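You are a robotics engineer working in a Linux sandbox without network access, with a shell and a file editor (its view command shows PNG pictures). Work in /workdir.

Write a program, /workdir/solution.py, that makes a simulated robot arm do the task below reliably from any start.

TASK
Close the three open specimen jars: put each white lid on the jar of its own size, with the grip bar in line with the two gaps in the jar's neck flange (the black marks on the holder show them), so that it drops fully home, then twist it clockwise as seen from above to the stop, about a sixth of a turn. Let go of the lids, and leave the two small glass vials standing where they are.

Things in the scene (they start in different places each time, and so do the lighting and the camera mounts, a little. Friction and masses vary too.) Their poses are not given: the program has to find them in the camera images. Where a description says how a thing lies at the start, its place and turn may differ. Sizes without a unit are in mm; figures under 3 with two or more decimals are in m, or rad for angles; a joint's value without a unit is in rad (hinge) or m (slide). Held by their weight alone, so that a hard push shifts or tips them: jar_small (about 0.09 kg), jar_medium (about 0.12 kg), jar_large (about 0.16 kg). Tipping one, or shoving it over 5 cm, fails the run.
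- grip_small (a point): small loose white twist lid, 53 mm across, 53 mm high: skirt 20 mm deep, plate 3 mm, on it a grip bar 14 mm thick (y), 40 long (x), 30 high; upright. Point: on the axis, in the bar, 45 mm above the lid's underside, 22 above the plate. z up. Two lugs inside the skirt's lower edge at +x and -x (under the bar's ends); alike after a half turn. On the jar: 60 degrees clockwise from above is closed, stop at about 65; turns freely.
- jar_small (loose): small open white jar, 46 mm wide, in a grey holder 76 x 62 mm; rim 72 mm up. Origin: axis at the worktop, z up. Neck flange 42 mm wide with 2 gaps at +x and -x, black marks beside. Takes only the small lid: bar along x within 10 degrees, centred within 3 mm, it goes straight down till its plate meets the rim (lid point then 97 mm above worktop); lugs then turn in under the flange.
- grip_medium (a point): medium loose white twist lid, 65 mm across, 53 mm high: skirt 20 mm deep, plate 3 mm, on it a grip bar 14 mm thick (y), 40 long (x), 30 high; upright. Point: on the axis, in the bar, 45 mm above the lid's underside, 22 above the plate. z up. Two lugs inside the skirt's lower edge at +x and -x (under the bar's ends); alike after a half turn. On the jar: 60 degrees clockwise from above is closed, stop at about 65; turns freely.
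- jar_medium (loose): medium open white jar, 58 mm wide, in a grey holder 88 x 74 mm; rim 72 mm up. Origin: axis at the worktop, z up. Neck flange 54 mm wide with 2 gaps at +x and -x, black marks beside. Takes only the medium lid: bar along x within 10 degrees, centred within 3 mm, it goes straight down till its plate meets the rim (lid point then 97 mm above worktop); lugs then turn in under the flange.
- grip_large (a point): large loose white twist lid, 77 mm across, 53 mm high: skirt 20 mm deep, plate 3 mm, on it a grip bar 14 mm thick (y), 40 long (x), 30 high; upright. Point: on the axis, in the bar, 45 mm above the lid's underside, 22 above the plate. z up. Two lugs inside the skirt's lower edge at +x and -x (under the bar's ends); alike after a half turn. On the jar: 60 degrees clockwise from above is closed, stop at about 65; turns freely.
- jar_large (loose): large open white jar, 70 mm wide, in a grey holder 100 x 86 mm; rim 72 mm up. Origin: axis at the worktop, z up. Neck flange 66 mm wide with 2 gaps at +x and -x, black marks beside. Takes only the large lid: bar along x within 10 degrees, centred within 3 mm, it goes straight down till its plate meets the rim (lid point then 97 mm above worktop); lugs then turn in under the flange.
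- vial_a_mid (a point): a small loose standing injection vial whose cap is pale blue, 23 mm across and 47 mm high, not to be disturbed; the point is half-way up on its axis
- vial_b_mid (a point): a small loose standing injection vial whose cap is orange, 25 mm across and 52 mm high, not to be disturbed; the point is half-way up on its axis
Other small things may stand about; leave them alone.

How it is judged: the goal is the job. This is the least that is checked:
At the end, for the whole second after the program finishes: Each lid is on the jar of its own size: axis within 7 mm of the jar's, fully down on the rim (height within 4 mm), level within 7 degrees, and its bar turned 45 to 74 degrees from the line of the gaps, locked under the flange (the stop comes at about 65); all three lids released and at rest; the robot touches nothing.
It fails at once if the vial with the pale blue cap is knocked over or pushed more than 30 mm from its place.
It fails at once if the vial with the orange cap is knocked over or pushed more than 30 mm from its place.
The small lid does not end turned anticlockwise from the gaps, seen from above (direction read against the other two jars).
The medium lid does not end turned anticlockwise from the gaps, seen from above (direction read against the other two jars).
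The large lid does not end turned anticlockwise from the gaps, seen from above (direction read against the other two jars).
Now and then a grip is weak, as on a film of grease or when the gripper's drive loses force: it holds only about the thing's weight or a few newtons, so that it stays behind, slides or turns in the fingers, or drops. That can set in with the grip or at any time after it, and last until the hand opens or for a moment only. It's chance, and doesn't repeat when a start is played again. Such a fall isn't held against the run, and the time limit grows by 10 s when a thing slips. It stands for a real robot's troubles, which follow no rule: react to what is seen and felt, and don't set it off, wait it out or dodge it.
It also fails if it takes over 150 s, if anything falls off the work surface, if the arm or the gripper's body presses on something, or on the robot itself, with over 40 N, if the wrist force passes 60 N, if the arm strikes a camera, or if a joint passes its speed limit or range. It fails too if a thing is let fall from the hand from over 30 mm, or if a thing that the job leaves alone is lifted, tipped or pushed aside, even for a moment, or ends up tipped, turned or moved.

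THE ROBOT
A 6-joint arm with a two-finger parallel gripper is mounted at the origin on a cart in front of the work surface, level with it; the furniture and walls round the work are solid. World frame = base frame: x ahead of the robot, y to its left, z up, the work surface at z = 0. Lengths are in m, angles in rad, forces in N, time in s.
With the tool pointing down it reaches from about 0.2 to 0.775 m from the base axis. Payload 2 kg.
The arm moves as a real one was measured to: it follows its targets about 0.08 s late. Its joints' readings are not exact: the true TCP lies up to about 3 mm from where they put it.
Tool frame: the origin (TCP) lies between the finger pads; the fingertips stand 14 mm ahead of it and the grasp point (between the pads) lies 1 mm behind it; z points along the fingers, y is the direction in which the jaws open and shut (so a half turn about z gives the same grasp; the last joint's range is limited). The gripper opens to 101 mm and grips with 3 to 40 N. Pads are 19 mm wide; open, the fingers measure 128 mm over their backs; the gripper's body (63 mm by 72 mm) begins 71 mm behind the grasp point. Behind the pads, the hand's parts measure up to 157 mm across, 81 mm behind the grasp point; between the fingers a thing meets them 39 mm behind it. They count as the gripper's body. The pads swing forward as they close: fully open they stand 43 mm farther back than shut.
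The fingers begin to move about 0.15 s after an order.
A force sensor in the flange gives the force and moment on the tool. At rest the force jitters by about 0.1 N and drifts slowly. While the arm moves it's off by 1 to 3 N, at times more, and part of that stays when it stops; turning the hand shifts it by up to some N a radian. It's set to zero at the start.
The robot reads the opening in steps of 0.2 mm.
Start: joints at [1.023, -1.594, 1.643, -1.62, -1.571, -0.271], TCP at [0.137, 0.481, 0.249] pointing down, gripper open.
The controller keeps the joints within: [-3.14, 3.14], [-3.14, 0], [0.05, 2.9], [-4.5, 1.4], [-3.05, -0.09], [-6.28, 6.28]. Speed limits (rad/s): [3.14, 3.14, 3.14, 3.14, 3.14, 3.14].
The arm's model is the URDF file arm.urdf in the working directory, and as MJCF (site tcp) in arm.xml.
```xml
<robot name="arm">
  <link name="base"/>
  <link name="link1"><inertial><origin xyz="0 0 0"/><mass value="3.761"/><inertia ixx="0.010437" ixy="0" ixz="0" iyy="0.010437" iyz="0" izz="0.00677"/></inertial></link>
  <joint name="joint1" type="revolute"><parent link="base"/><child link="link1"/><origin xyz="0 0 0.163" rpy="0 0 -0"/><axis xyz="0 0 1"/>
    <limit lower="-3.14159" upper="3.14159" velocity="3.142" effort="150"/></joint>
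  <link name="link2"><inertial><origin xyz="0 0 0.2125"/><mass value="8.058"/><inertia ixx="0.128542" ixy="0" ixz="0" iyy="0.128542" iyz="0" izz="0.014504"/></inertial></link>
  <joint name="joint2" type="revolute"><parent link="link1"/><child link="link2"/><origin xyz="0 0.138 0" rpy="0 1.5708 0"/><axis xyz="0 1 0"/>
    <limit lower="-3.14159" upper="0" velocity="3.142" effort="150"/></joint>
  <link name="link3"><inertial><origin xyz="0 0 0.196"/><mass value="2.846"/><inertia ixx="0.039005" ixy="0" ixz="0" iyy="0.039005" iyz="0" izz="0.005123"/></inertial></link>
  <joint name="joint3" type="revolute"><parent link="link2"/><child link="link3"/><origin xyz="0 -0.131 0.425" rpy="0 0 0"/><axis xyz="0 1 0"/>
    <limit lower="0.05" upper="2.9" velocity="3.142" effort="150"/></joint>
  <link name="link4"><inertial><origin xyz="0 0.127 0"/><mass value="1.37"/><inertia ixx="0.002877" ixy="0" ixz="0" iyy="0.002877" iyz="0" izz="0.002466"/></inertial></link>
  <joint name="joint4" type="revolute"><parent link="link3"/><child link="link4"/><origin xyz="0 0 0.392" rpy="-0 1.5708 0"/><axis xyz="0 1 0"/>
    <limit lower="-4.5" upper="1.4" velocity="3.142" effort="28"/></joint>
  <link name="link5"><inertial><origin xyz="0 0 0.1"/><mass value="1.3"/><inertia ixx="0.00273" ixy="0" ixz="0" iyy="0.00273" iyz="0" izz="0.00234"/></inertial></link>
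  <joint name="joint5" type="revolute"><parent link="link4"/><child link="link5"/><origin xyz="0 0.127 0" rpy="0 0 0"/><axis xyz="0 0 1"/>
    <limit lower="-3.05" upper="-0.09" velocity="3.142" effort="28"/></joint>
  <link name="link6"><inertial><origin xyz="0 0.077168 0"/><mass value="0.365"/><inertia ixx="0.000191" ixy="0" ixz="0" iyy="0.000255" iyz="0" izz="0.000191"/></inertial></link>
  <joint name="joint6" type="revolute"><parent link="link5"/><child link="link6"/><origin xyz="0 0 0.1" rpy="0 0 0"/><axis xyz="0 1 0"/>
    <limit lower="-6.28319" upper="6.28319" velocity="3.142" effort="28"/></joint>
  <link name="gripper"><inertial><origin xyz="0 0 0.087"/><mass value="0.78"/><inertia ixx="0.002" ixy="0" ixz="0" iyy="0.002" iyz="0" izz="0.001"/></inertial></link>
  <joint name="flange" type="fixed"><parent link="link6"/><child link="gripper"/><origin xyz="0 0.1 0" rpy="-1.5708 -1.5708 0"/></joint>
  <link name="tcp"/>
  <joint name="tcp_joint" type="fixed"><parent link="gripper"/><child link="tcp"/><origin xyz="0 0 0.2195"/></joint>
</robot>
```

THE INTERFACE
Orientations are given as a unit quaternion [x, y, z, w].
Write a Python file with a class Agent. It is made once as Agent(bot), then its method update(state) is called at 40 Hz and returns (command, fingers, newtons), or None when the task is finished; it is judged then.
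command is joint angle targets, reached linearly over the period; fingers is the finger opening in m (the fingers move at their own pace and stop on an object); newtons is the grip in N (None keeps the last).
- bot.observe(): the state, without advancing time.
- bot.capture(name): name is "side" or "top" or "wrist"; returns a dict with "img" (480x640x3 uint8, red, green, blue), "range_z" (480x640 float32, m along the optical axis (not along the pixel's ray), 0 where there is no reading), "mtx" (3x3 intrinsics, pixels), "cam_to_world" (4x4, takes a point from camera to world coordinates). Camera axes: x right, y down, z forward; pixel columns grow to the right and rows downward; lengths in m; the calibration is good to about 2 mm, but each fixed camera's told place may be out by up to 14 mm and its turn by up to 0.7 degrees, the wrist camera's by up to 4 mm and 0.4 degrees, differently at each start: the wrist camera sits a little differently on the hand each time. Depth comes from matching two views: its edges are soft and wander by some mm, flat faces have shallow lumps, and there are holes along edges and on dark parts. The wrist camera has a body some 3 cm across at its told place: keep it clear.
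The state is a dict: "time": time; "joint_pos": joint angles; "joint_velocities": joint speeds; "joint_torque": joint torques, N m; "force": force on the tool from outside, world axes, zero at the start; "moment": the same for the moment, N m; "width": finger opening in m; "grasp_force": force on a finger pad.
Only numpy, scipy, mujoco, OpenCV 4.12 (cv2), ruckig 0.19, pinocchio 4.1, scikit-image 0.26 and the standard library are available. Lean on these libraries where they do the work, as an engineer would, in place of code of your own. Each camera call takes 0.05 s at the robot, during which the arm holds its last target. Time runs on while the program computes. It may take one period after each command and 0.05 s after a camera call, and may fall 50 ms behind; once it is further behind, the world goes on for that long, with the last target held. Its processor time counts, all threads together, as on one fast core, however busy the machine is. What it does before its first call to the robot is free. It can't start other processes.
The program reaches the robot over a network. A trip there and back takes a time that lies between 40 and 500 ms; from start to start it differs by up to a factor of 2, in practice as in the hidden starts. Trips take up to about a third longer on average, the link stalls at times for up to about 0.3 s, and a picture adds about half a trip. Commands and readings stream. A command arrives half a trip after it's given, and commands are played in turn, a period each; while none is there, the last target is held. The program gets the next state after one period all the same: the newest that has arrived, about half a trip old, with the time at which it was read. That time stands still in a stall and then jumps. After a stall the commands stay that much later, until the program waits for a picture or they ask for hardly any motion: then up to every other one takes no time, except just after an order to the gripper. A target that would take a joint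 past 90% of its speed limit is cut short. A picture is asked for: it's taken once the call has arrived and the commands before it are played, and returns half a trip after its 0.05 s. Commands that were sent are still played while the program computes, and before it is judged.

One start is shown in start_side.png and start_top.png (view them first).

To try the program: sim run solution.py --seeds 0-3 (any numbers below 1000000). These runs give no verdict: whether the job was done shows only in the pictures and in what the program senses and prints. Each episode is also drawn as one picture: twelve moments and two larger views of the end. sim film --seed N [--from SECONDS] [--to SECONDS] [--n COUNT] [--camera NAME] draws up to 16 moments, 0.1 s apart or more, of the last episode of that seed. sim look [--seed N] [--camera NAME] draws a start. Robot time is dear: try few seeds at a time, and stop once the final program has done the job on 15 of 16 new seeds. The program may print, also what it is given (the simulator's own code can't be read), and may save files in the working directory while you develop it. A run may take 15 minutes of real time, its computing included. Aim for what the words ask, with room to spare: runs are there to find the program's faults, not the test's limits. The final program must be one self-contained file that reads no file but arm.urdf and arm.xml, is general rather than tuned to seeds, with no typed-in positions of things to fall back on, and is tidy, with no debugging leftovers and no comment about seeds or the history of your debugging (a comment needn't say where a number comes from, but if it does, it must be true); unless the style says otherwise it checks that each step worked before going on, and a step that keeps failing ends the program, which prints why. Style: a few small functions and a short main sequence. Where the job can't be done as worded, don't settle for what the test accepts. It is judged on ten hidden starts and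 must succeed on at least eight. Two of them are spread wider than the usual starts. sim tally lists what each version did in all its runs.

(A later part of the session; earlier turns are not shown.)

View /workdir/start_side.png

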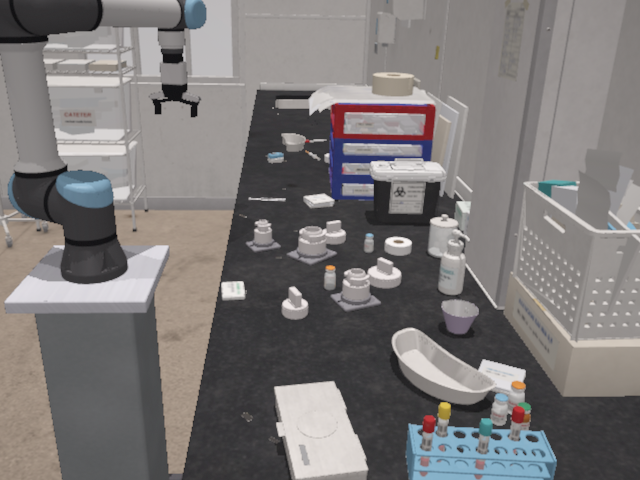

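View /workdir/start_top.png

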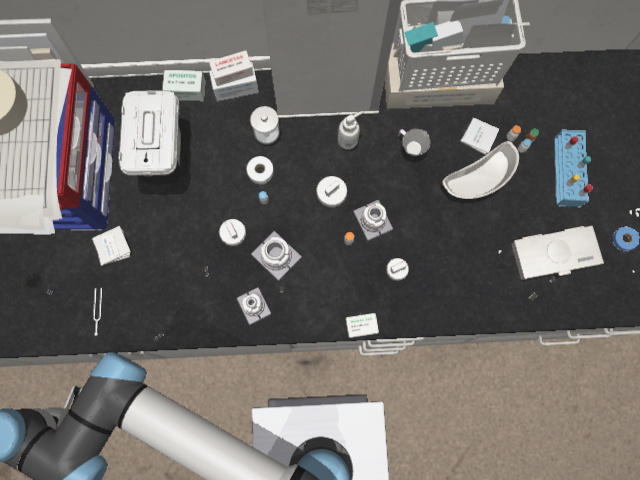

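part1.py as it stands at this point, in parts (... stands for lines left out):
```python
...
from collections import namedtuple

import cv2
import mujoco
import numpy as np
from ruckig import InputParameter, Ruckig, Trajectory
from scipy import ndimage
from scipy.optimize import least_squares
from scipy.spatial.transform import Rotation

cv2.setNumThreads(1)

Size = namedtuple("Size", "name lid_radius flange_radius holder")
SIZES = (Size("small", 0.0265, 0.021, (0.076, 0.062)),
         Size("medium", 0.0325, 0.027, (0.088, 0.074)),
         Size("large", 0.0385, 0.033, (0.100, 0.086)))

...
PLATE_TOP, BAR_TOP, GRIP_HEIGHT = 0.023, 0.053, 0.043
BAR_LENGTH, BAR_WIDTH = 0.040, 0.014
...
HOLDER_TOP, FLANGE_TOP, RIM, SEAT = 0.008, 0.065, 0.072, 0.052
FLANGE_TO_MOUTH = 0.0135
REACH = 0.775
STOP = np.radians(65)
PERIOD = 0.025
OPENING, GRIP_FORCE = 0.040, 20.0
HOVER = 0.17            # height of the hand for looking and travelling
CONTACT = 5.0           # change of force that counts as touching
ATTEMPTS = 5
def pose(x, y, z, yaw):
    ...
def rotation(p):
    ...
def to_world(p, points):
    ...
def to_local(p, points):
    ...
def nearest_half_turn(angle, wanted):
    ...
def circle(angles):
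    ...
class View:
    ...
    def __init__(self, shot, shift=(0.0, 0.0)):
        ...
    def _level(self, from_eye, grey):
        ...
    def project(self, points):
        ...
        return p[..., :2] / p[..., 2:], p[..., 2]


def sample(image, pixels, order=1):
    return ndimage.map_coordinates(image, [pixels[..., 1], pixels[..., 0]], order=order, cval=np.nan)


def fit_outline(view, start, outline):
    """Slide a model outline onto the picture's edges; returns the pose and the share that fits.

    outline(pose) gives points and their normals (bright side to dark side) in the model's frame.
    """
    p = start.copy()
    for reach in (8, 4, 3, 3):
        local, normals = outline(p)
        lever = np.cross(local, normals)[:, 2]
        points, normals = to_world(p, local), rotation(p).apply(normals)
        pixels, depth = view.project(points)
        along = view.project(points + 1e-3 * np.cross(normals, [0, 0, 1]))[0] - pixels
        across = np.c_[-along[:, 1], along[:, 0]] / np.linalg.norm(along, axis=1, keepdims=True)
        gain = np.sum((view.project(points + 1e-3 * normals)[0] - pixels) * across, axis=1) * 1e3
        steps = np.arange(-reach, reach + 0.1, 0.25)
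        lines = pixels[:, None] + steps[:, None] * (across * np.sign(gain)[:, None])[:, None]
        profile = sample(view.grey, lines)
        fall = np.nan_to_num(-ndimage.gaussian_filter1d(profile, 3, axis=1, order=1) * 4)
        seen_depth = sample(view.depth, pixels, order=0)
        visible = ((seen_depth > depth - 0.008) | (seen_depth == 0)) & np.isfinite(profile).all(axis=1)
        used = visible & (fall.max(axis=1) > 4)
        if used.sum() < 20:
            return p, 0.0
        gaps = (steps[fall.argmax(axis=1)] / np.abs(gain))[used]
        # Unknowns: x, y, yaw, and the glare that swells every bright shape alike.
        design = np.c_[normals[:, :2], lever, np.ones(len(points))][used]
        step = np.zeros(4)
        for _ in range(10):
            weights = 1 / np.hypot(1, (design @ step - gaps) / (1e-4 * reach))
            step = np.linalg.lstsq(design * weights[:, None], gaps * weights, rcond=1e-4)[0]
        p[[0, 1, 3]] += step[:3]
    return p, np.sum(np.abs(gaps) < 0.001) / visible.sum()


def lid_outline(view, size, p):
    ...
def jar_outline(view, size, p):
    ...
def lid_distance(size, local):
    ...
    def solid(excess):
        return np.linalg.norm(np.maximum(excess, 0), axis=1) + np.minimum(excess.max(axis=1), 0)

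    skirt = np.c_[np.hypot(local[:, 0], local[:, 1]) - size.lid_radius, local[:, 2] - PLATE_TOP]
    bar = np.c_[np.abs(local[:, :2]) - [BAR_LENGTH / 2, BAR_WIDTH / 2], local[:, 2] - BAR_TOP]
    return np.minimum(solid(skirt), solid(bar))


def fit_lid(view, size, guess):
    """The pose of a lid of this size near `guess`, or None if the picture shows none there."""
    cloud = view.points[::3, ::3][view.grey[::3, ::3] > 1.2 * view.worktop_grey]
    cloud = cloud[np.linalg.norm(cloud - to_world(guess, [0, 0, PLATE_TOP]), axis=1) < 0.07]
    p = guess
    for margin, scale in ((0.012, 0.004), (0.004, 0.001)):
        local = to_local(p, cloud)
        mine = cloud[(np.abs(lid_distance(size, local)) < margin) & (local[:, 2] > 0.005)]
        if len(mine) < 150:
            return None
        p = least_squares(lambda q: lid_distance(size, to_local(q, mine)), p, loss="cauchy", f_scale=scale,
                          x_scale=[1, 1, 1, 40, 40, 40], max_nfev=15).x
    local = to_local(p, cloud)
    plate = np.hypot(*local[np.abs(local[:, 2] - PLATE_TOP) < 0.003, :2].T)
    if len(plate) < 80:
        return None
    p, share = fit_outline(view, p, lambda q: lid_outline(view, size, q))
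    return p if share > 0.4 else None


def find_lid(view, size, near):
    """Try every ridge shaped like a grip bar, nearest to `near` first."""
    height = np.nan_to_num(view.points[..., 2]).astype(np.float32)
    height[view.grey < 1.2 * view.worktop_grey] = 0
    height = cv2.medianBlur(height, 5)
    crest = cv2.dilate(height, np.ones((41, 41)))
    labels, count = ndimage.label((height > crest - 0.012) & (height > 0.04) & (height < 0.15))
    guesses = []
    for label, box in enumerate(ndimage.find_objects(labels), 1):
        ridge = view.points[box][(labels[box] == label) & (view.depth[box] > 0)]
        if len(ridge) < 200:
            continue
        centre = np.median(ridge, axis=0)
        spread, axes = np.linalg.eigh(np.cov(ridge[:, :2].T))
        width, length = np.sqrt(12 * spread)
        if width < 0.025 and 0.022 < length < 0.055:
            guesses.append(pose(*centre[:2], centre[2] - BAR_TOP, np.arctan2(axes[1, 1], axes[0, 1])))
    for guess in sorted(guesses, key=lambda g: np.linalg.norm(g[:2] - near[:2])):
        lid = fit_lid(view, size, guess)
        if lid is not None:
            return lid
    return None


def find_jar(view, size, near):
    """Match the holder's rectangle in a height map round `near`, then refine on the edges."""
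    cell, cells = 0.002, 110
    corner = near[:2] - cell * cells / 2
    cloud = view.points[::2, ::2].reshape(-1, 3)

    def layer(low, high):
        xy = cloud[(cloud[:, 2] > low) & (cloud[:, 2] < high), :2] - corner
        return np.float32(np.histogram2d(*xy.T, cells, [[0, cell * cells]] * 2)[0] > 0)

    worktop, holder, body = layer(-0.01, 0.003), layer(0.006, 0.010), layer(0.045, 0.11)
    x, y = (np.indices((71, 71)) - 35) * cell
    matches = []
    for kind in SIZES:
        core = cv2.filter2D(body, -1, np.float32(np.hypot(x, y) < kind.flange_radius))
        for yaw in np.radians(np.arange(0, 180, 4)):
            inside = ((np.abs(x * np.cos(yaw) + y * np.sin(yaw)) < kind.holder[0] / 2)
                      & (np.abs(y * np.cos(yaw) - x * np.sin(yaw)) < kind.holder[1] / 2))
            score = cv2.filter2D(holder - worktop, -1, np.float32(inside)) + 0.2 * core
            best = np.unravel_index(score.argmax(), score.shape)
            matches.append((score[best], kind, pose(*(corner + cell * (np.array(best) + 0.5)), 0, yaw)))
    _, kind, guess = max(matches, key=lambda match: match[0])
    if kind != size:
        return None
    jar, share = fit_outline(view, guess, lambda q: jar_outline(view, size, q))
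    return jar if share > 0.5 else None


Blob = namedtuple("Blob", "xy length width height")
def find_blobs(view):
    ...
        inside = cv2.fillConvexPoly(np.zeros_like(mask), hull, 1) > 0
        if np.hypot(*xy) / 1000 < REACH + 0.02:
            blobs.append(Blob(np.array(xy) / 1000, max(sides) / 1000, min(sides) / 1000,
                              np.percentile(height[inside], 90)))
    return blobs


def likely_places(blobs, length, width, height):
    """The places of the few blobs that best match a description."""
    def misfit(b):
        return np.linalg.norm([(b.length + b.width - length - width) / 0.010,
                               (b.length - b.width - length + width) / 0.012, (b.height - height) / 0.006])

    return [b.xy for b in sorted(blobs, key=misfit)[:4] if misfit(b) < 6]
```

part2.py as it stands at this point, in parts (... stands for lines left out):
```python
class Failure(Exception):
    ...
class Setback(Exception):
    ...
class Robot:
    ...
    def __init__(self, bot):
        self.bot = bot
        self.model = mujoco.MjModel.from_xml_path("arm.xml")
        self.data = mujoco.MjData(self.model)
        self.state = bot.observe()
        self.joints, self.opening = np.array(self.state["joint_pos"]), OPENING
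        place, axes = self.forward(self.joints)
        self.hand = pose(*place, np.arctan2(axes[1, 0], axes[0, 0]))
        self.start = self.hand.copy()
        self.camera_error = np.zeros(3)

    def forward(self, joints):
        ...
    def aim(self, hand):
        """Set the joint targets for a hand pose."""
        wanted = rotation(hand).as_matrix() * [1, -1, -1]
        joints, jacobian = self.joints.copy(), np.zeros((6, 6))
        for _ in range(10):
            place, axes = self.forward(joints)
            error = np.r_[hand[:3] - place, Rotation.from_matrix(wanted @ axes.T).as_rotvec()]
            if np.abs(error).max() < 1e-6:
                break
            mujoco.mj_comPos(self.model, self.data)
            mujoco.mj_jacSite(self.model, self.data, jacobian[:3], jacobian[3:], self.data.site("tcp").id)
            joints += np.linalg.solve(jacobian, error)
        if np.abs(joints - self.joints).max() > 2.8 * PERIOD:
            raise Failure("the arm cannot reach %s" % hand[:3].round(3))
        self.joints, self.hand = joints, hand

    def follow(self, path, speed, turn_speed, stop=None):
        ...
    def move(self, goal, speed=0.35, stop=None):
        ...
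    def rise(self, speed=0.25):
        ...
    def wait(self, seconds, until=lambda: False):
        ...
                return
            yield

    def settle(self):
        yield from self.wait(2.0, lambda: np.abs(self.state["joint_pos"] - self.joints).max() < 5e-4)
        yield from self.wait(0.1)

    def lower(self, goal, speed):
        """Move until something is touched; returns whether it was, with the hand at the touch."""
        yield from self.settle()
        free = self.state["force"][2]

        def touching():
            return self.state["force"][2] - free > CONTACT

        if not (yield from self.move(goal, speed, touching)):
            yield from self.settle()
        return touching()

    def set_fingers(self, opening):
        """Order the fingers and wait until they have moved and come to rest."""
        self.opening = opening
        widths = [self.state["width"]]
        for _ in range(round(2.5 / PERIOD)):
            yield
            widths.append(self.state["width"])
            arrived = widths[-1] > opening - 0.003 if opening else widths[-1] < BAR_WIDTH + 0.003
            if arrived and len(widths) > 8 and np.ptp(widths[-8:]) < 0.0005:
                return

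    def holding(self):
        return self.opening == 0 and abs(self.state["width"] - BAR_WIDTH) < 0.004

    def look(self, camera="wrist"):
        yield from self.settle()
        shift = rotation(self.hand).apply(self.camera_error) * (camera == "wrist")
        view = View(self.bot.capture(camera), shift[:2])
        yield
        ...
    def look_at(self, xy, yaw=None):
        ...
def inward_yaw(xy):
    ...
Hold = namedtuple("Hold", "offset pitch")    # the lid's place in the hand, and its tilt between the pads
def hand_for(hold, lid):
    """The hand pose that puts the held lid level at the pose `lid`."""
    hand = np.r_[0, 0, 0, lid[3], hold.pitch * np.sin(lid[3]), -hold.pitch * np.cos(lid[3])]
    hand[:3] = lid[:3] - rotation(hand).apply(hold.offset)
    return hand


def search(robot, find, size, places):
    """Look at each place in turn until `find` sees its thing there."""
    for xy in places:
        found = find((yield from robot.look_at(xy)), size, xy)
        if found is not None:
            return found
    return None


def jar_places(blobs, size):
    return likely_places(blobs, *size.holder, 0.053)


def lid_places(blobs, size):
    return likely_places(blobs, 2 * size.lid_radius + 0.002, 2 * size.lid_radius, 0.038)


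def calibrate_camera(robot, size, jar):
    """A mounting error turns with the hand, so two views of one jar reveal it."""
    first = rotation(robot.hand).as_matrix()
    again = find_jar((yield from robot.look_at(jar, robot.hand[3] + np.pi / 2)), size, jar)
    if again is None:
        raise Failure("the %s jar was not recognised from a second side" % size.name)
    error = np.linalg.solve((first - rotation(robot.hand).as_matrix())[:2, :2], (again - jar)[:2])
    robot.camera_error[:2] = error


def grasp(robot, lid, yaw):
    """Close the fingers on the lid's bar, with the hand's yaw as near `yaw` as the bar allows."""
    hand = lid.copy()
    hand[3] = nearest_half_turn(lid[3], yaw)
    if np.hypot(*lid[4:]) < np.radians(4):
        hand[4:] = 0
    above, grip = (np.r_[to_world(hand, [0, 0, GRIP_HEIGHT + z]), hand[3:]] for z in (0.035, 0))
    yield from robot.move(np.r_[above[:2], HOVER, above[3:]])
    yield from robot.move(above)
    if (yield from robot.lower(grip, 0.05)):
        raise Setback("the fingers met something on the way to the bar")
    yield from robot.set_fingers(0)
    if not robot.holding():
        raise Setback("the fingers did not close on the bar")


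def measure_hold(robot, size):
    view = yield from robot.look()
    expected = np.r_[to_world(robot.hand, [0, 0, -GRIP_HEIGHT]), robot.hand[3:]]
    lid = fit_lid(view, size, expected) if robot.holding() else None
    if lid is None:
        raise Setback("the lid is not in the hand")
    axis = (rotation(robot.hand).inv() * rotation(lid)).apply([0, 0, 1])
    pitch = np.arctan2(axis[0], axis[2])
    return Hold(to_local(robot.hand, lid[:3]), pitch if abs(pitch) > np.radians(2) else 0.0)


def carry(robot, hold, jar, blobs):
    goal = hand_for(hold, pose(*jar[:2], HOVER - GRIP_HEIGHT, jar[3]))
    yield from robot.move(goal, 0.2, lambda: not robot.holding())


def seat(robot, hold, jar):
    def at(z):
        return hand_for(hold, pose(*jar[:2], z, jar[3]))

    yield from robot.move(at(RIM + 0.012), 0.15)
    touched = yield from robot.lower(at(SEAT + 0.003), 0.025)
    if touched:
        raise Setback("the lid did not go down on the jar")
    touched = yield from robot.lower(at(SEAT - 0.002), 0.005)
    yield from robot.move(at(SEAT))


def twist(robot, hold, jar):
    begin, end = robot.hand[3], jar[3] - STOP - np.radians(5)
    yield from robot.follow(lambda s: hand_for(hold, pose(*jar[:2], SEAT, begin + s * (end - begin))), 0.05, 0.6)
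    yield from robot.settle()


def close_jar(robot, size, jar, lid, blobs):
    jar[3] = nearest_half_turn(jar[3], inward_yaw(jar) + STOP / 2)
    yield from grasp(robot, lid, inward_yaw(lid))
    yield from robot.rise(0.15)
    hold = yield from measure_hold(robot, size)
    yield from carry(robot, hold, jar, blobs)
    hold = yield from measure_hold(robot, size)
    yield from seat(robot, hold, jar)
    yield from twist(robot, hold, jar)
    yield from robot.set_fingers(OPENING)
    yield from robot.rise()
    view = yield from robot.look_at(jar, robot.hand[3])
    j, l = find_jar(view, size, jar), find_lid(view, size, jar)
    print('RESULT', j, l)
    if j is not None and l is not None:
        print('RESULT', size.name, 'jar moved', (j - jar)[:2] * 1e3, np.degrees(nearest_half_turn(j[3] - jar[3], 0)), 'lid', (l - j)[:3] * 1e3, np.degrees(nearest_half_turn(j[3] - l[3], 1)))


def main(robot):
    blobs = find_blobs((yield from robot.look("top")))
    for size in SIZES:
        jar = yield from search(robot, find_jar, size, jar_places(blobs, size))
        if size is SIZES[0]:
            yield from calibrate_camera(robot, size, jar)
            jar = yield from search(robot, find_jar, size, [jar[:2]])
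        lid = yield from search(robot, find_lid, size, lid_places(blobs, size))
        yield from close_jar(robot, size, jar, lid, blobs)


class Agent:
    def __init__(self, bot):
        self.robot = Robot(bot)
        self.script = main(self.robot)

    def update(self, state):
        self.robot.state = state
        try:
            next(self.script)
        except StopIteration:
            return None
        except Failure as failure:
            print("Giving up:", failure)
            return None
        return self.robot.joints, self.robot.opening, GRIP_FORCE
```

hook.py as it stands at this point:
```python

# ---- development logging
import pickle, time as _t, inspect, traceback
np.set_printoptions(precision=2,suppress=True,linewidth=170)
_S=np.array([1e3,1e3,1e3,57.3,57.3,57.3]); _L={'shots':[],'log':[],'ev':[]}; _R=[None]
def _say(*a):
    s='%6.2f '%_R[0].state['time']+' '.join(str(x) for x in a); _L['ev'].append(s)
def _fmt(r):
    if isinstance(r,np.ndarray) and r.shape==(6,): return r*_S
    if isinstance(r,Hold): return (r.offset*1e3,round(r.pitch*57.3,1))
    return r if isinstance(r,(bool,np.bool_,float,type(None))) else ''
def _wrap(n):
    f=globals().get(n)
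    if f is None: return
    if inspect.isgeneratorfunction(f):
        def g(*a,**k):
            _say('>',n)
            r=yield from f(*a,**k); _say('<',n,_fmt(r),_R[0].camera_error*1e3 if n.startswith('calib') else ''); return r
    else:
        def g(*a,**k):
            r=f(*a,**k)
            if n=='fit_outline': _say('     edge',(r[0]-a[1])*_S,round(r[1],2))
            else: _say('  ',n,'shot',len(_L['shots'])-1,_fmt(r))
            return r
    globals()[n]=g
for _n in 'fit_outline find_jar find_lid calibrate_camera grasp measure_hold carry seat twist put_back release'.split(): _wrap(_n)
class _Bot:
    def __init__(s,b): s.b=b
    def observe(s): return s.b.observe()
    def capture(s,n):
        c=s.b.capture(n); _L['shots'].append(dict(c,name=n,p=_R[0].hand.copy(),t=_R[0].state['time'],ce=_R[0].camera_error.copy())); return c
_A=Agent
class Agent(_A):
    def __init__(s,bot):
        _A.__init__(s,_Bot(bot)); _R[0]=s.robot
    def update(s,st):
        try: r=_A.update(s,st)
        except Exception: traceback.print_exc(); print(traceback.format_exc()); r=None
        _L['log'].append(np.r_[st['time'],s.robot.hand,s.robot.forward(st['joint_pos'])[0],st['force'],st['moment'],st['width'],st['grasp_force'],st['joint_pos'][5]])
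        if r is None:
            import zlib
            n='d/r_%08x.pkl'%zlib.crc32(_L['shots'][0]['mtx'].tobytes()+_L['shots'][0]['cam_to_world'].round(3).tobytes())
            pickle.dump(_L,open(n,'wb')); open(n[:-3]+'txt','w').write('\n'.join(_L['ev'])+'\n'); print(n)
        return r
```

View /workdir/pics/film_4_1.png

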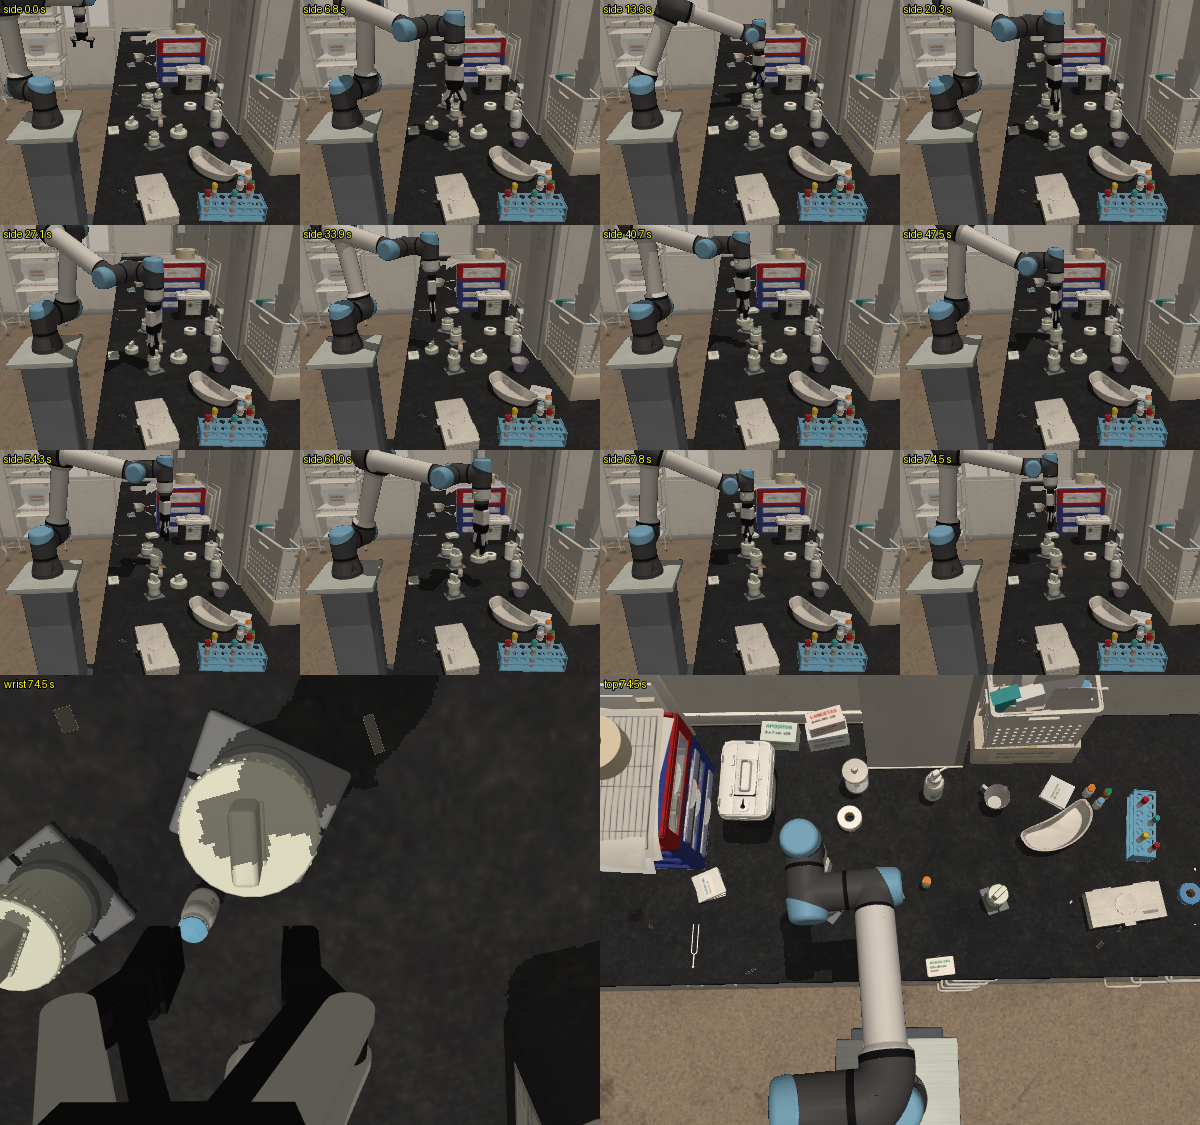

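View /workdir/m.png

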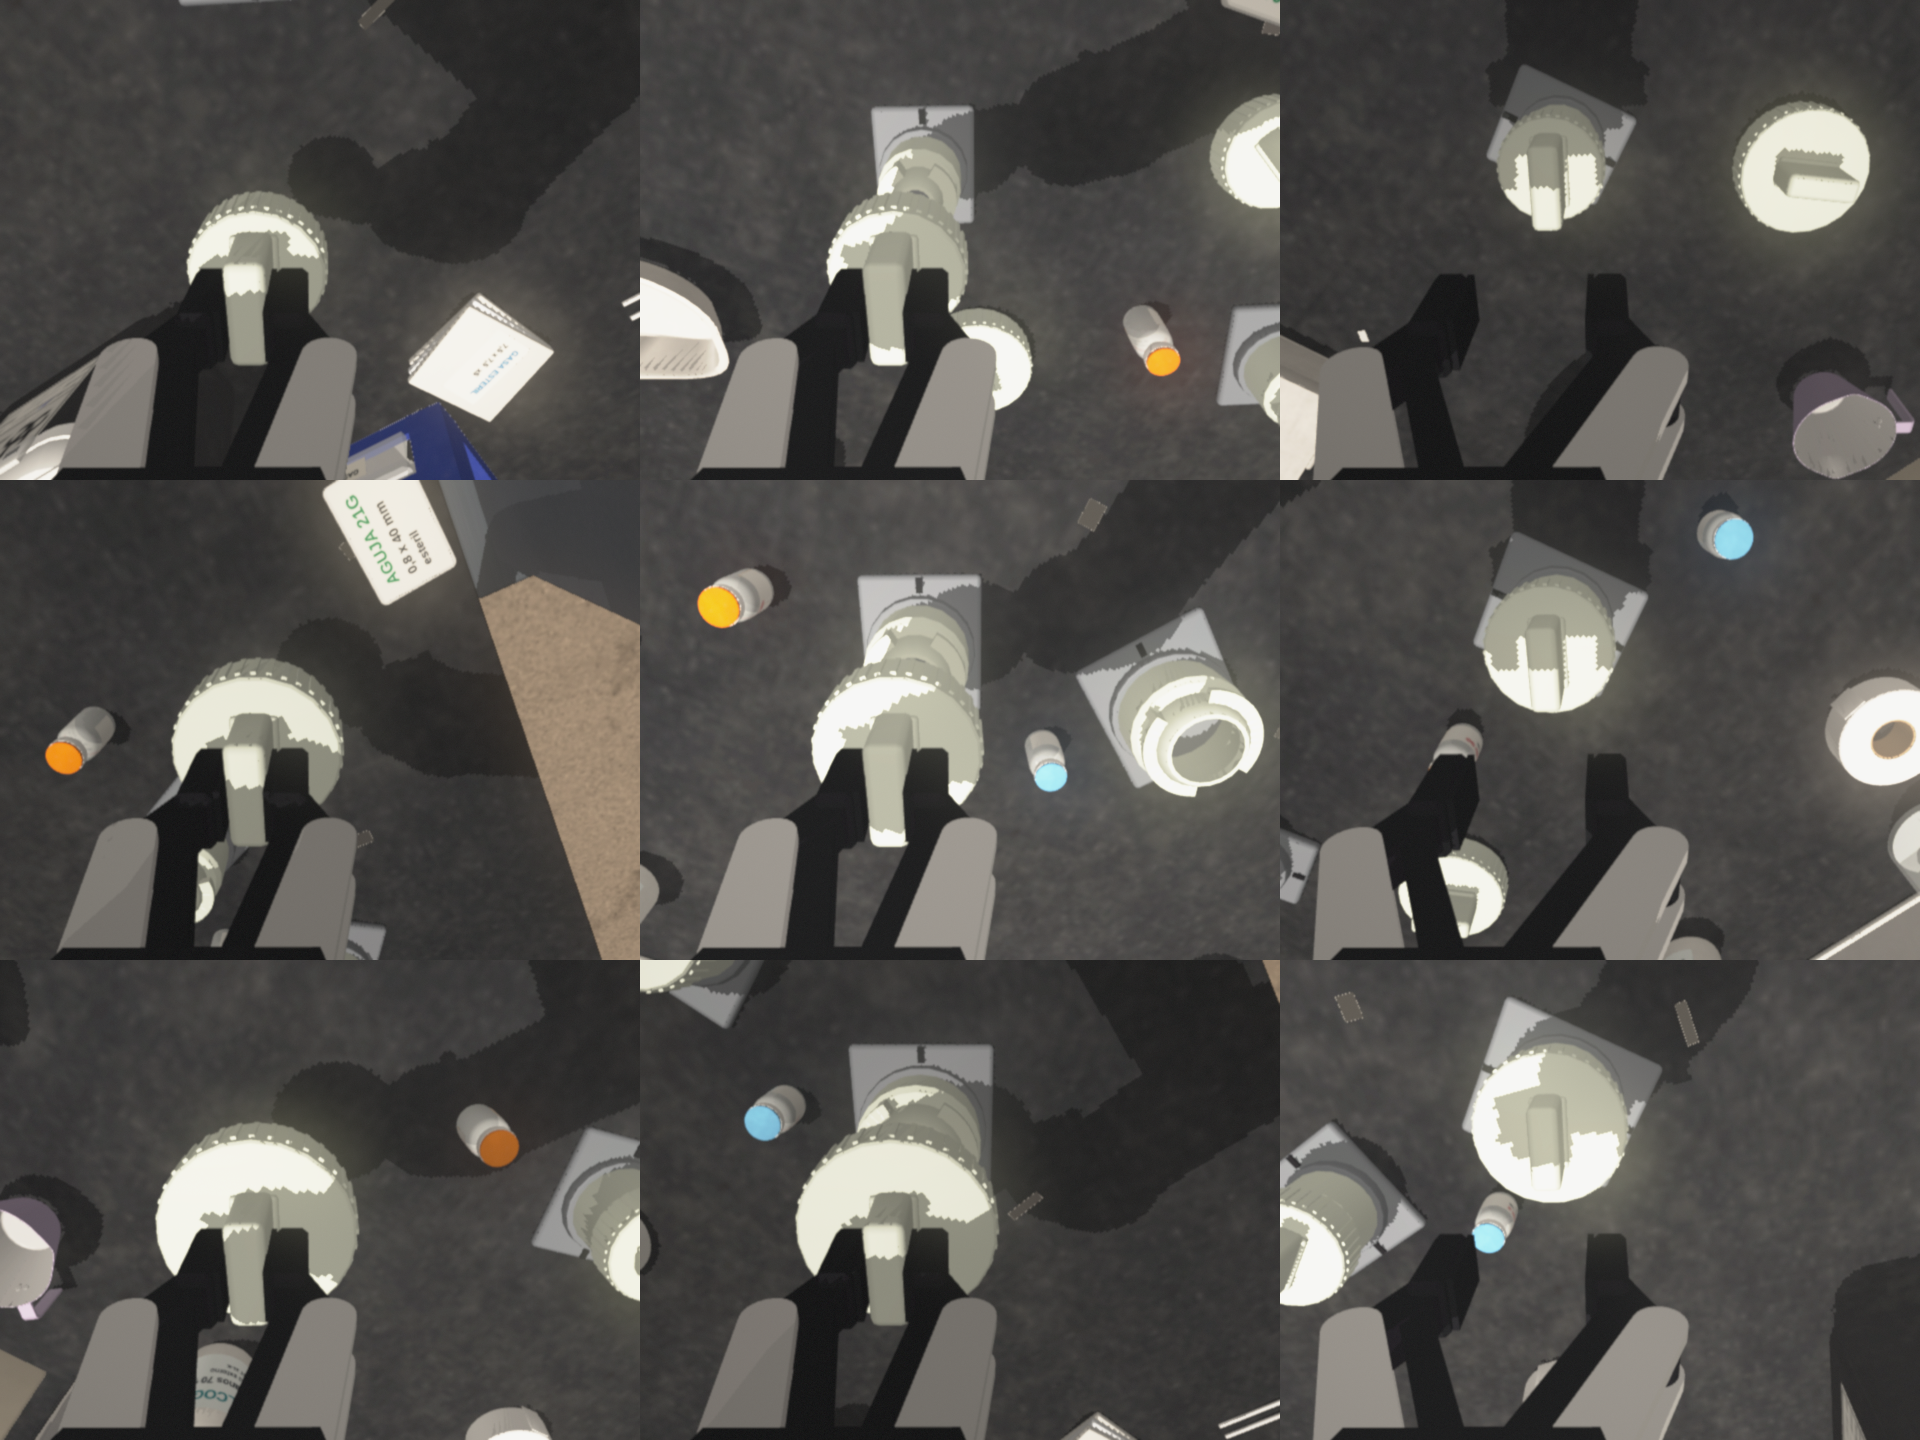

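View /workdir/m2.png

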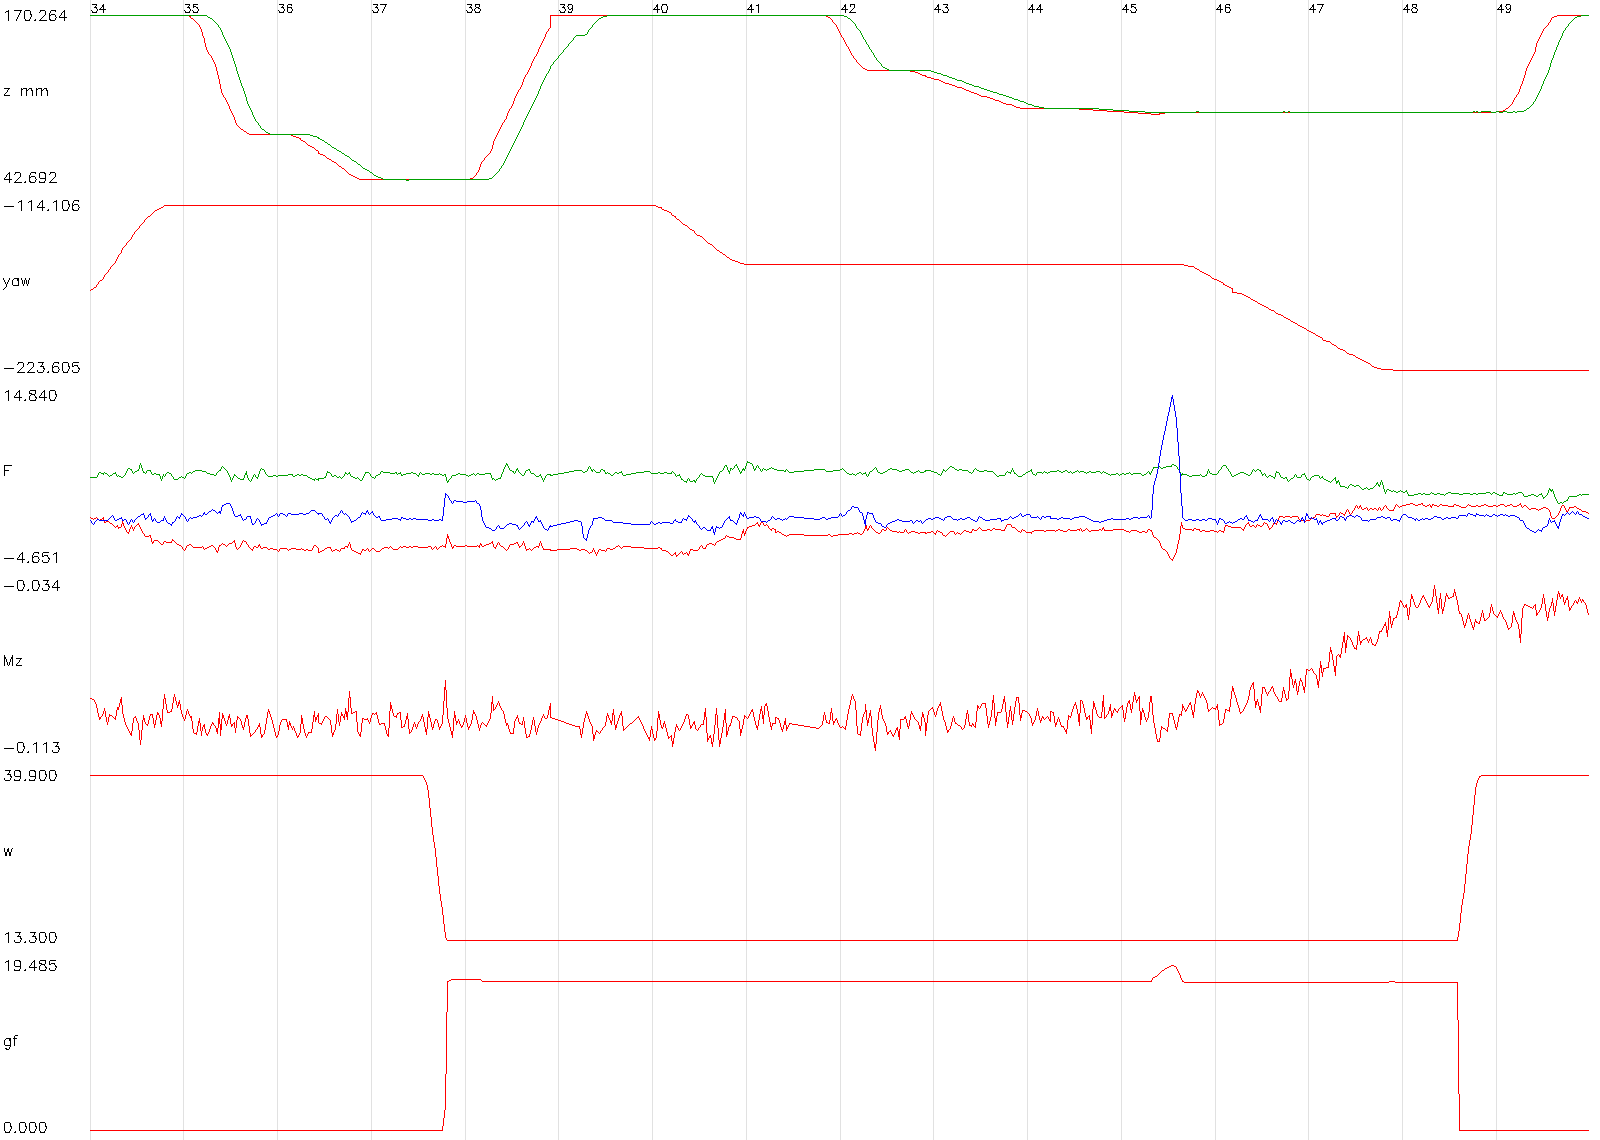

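```bash
cd /workdir; python3 - <<'E'
s=open('part1.py').read()
a=s.index('def fit_lid(');b=s.index('def find_lid(')
s=s[:a]+'''def fit_lid(view, size, guess):
    """Fit a lid to the depth points round `guess`; returns its pose and how many points lie on its plate."""
    cloud = view.points[::3, ::3][view.grey[::3, ::3] > 1.2 * view.worktop_grey]
    cloud = cloud[np.linalg.norm(cloud - to_world(guess, [0, 0, PLATE_TOP]), axis=1) < 0.07]
    p = guess
    for margin, scale in ((0.012, 0.004), (0.004, 0.001)):
        local = to_local(p, cloud)
        mine = cloud[(np.abs(lid_distance(size, local)) < margin) & (local[:, 2] > 0.005)]
        if len(mine) < 150:
            return p, 0
        p = least_squares(lambda q: lid_distance(size, to_local(q, mine)), p, loss="cauchy", f_scale=scale,
                          x_scale=[1, 1, 1, 40, 40, 40], max_nfev=15).x
    local = to_local(p, cloud)
    return p, np.sum((np.abs(local[:, 2] - PLATE_TOP) < 0.002) & (np.hypot(*local[:, :2].T) < size.lid_radius))


'''+s[b:]
s=s.replace('''        lid = fit_lid(view, size, guess)
        if lid is not None:
            return lid
    return None
''','''        lid, support = fit_lid(view, size, guess)
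        if support > 80:
            lid, share = fit_outline(view, lid, lambda q: lid_outline(view, size, q), 4)
            if share > 0.45:
                return lid
    return None


def find_held_lid(view, size, hand):
    """The lid between the fingers, which may have slid down them."""
    fits = [fit_lid(view, size, np.r_[to_world(hand, [0, 0, -GRIP_HEIGHT - slide]), hand[3:]])
            for slide in (0.0, 0.015)]
    lid, support = max(fits, key=lambda fit: fit[1])
    if support < 80:
        return None
    refined, share = fit_outline(view, lid, lambda q: lid_outline(view, size, q), 3)
    return refined if share > 0.8 else lid
''')
s=s.replace('def fit_outline(view, start, outline):','def fit_outline(view, start, outline, first_reach):').replace('(8, 4, 3, 3)','(first_reach, 4, 3, 3)').replace('jar_outline(view, size, q))','jar_outline(view, size, q), 8)')
s=s.replace("in the model's frame.\n","in the model's frame.\n    Edges are first sought within `first_reach` pixels.\n")
s=s.replace("labels, count =","labels, _ =")
s=s.replace("from scipy.spatial.transform import Rotation\n","from scipy.spatial.transform import Rotation\nfrom skimage.graph import route_through_array\n")
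s+='''

def plan_route(top, size, start, goal):
    """A smooth xy path that keeps a carried lid over bare worktop, in case it drops."""
    cell = 0.005
    grid = np.dstack(np.meshgrid(np.arange(0, REACH, cell), np.arange(-REACH, REACH, cell), indexing="ij"))
    pixels = top.project(np.dstack([grid, np.full(grid.shape[:2], PLATE_TOP)]))[0]
    height = sample(cv2.medianBlur(np.nan_to_num(top.points[..., 2]).astype(np.float32), 5), pixels)
    bare = (sample(top.grey, pixels) < 1.7 * top.worktop_grey) & (np.abs(height) < 0.025)
    from_start, from_goal = (np.linalg.norm(grid - end[:2], axis=2) for end in (start, goal))
    bare |= np.minimum(from_start, from_goal) < size.lid_radius + 0.02
    crowding = np.clip(size.lid_radius + 0.03 - cell * ndimage.distance_transform_edt(bare), 0, None)
    too_close = cell * ndimage.distance_transform_edt(~(height > 0.09)) < 0.1
    cost = 1 + 300 * crowding + 100 * (too_close | (np.linalg.norm(grid, axis=2) > REACH))
    ends = (np.unravel_index(distance.argmin(), cost.shape) for distance in (from_start, from_goal))
    route = grid[tuple(np.transpose(route_through_array(cost, *ends)[0]))]
    knots = np.linspace(0, 1, len(route))[:, None]
    route = ndimage.gaussian_filter1d(route, 5, axis=0, mode="nearest")
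    route += (1 - knots) * (start[:2] - route[0]) + knots * (goal[:2] - route[-1])
    return route
'''
open('part1.py','w').write(s)

s=open('part2.py').read()
a=s.index('    def lower(');b=s.index('    def set_fingers')
s=s[:a]+'''    def lower(self, goal, speed):
        """Move down until something is touched or the held thing is lost; returns whether it touched."""
        yield from self.settle()
        free = self.state["force"][2]

        def touching():
            return self.state["force"][2] - free > CONTACT

        if not (yield from self.move(goal, speed, lambda: touching() or self.lost_grip())):
            yield from self.settle()
        return touching()

'''+s[b:]
s=s.replace('''    def holding(self):
        return self.opening == 0 and abs(self.state["width"] - BAR_WIDTH) < 0.004
''','''    def lost_grip(self):
        return self.opening == 0 and self.state["width"] < BAR_WIDTH / 2
''')
s=s.replace("self.start = self.hand.copy()","self.parked = pose(*place, inward_yaw(place))")
a=s.index('def search(');b=s.index('class Agent')
s=s[:a]+'''def search(robot, find, size, places):
    """Look at each place in turn until `find` sees its thing there."""
    for xy in places:
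        found = find((yield from robot.look_at(xy)), size, xy)
        if found is not None and np.linalg.norm(found[:2] - xy[:2]) > 0.05:
            found = find((yield from robot.look_at(found)), size, found)
        if found is not None:
            return found
    return None


def locate_jar(robot, size, top):
    jar = yield from search(robot, find_jar, size, likely_places(top, *size.holder, 0.053))
    if jar is None:
        raise Failure(f"the {size.name} jar was not found")
    return jar


def locate_lid(robot, size, top, hints=()):
    """Look at the hinted places, or else where the top camera sees something like this lid."""
    lid = yield from search(robot, find_lid, size, hints)
    if lid is None:
        if len(hints):
            yield from robot.move(robot.parked)
            top = yield from robot.look("top")
        width = 2 * size.lid_radius
        lid = yield from search(robot, find_lid, size, likely_places(top, width + 0.002, width, 0.038))
    if lid is None:
        raise Failure(f"the {size.name} lid was not found with its bar up")
    return lid


def calibrate_camera(robot, size, top):
    """A mounting error turns with the hand, so two views of one lid reveal it."""
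    lid = yield from locate_lid(robot, size, top)
    first = rotation(robot.hand).as_matrix()
    again = find_lid((yield from robot.look_at(lid, robot.hand[3] + np.pi / 2)), size, lid)
    if again is None:
        raise Failure(f"the {size.name} lid was not recognised from a second side")
    turn = first - rotation(robot.hand).as_matrix()
    robot.camera_error[:2] = np.linalg.solve(turn[:2, :2], (again - lid)[:2])


def grasp(robot, lid, yaw):
    """Close the fingers on the lid's bar, with the hand's yaw as near `yaw` as the bar allows."""
    hand = lid.copy()
    hand[3] = nearest_half_turn(lid[3], yaw)
    if np.hypot(*lid[4:]) < np.radians(4):
        hand[4:] = 0
    above, grip = (np.r_[to_world(hand, [0, 0, GRIP_HEIGHT + z]), hand[3:]] for z in (0.035, 0))
    yield from robot.move(np.r_[above[:2], HOVER, above[3:]])
    yield from robot.move(above)
    if (yield from robot.lower(grip, 0.04)):
        raise Setback("the fingers met something on the way to the bar")
    yield from robot.set_fingers(0)
    if abs(robot.state["width"] - BAR_WIDTH) > 0.003:
        raise Setback("the fingers did not close on the bar")


def check_grip(robot):
    if robot.lost_grip():
        raise Setback("the lid slipped out of the fingers")


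def measure_hold(robot, size):
    """How the lid sits in the hand, or None if the picture does not show that."""
    view = yield from robot.look()
    check_grip(robot)
    lid = find_held_lid(view, size, robot.hand)
    if lid is None:
        return None
    axis = (rotation(robot.hand).inv() * rotation(lid)).apply([0, 0, 1])
    pitch = np.arctan2(axis[0], axis[2])
    return Hold(to_local(robot.hand, lid[:3]), pitch if abs(pitch) > np.radians(2) else 0.0)


def carry(robot, size, goal, top):
    """Lift the lid and take it to hover over the pose `goal`."""
    yield from robot.rise(0.15)
    yield from robot.settle()
    check_grip(robot)
    route = plan_route(top, size, robot.hand, goal)
    origin, end = robot.hand, pose(*goal[:2], HOVER, goal[3])
    curve = CubicSpline(np.linspace(0, 1, len(route)), route)
    yield from robot.follow(lambda s: np.r_[curve(s), (origin + s * (end - origin))[2:]], 0.18, 1.4, robot.lost_grip)
    check_grip(robot)


def seat(robot, size, jar):
    """Lower the lid through the gaps until its plate is felt on the rim; returns the hold, or None if it jams."""
    for _ in range(2):
        hold = yield from measure_hold(robot, size)
        if hold is None:
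            return None
        over, nearly, beyond, home = (hand_for(hold, pose(*jar[:2], z, jar[3]))
                                      for z in (RIM + 0.012, SEAT + 0.003, SEAT - 0.003, SEAT))
        yield from robot.move(over, 0.12, robot.lost_grip)
        jammed = yield from robot.lower(nearly, 0.022)
        check_grip(robot)
        if not jammed:
            if not (yield from robot.lower(beyond, 0.004)):
                raise Setback("the rim was not felt under the lid")
            yield from robot.move(home)
            return hold
        yield from robot.rise(0.1)
    return None


def set_down(robot, size, spot, top):
    """Stand the held lid on the worktop at the pose `spot`."""
    yaw = nearest_half_turn(spot[3], inward_yaw(spot))
    yield from carry(robot, size, pose(*spot[:3], yaw), top)
    yield from robot.move(pose(*spot[:2], GRIP_HEIGHT + 0.04, yaw), 0.15, robot.lost_grip)
    yield from robot.lower(pose(*spot[:2], GRIP_HEIGHT - 0.008, yaw), 0.015)


def twist(robot, hold, jar):
    """Turn clockwise about the jar's axis. The stop is too light to feel, so go just past it."""
    begin, end = robot.hand[3], jar[3] - STOP - np.radians(1.5)
    yield from robot.follow(lambda s: hand_for(hold, pose(*jar[:2], SEAT, begin + s * (end - begin))), 0.05, 0.6)
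    yield from robot.settle()


def is_seated(lid, jar):
    return (lid is not None and np.linalg.norm(lid[:2] - jar[:2]) < 0.005
            and abs(lid[2] - SEAT) < 0.003 and np.hypot(*lid[4:]) < np.radians(5))


def turn_of(lid, jar):
    """How far the bar is turned clockwise from the gaps."""
    return nearest_half_turn(jar[3] - lid[3], STOP / 2)


def put_on(robot, size, lid, jar, spot, top):
    """One attempt at taking the lid from wherever it is to the closed position."""
    jar = pose(*jar[:3], nearest_half_turn(jar[3], inward_yaw(jar) + STOP / 2))
    if is_seated(lid, jar):
        yield from grasp(robot, np.r_[lid[:4], 0, 0], jar[3] - STOP / 2)
        hold = Hold(to_local(robot.hand, np.r_[jar[:2], SEAT]), 0.0)
    else:
        yield from grasp(robot, lid, inward_yaw(lid))
        yield from carry(robot, size, jar, top)
        hold = yield from seat(robot, size, jar)
        if hold is None:
            yield from set_down(robot, size, spot, top)
            raise Setback("the lid would not go down on the jar")
    yield from twist(robot, hold, jar)


def close_jar(robot, size, top):
    jar = yield from locate_jar(robot, size, top)
    lid = spot = yield from locate_lid(robot, size, top)
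    for _ in range(ATTEMPTS):
        try:
            yield from put_on(robot, size, lid, jar, spot, top)
        except Setback as setback:
            print(f"{size.name} lid: {setback}")
        left_at = robot.hand[:2]
        yield from robot.set_fingers(OPENING)
        yield from robot.rise()
        view = yield from robot.look_at(jar, robot.hand[3])
        jar, lid = find_jar(view, size, jar), find_lid(view, size, jar)
        if jar is None:
            jar = yield from locate_jar(robot, size, top)
        if not is_seated(lid, jar):
            lid = yield from locate_lid(robot, size, top, [left_at if lid is None else lid, spot])
        if is_seated(lid, jar) and abs(turn_of(lid, jar) - STOP) < np.radians(7):
            print(f"{size.name} jar closed, lid turned {np.degrees(turn_of(lid, jar)):.0f} degrees")
            return
    raise Failure(f"the {size.name} jar is still open after {ATTEMPTS} attempts")


def main(robot):
    top = yield from robot.look("top")
    yield from calibrate_camera(robot, SIZES[0], top)
    for size in SIZES:
        yield from close_jar(robot, size, top)


'''+s[b:]
s=s.replace('raise Failure("the arm cannot reach %s" % hand[:3].round(3))','raise Failure(f"the arm cannot reach {hand[:3].round(3)}")')
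open('part2.py','w').write(s)
s=open('part1.py').read()
s=s.replace("def likely_places(blobs,","def likely_places(top,").replace("sorted(blobs, key","sorted(find_blobs(top), key")
s=s.replace("from scipy.optimize","from scipy.interpolate import CubicSpline\nfrom scipy.optimize")
s=s.replace("    knots = np.linspace(0, 1, len(route))[:, None]\n","    route = np.vstack([start[:2], route, goal[:2]])\n    knots = np.linspace(0, 1, len(route))[:, None]\n")
open('part1.py','w').write(s)
s=open('hook.py').read()
s=s.replace("put_back release","set_down find_held_lid close_jar")
open('hook.py','w').write(s)
E
cat > t2.py <<'E'
from part1 import *
import pickle,glob,time
ims=[]
for f in sorted(glob.glob('d/p0*')):
    c=pickle.load(open(f,'rb'))['top'];v=View(c);im=c['img'][...,::-1].copy()
    for s,col in zip(SIZES,[(0,0,255),(0,255,0),(255,200,0)]):
        j=likely_places(v,*s.holder,.053);l=likely_places(v,2*s.lid_radius+.002,2*s.lid_radius,.038)
        t=time.process_time();r=plan_route(v,s,l[0],j[0]);print(len(j),len(l),time.process_time()-t)
        cv2.polylines(im,[np.int32(v.project(np.c_[r,np.full(len(r),.023)])[0])],False,col)
    ims.append(cv2.resize(im[60:360,120:500],None,fx=2.4,fy=2.4))
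cv2.imwrite('m.png',np.hstack(ims))
E
python3 t2.py
```

View /workdir/m.png

```text
4 4 0.02405148800000001
4 4 0.017592693999999964
4 4 0.01859790299999986
4 4 0.017792457999999955
4 4 0.018047227999999915
4 4 0.017942571999999934
```

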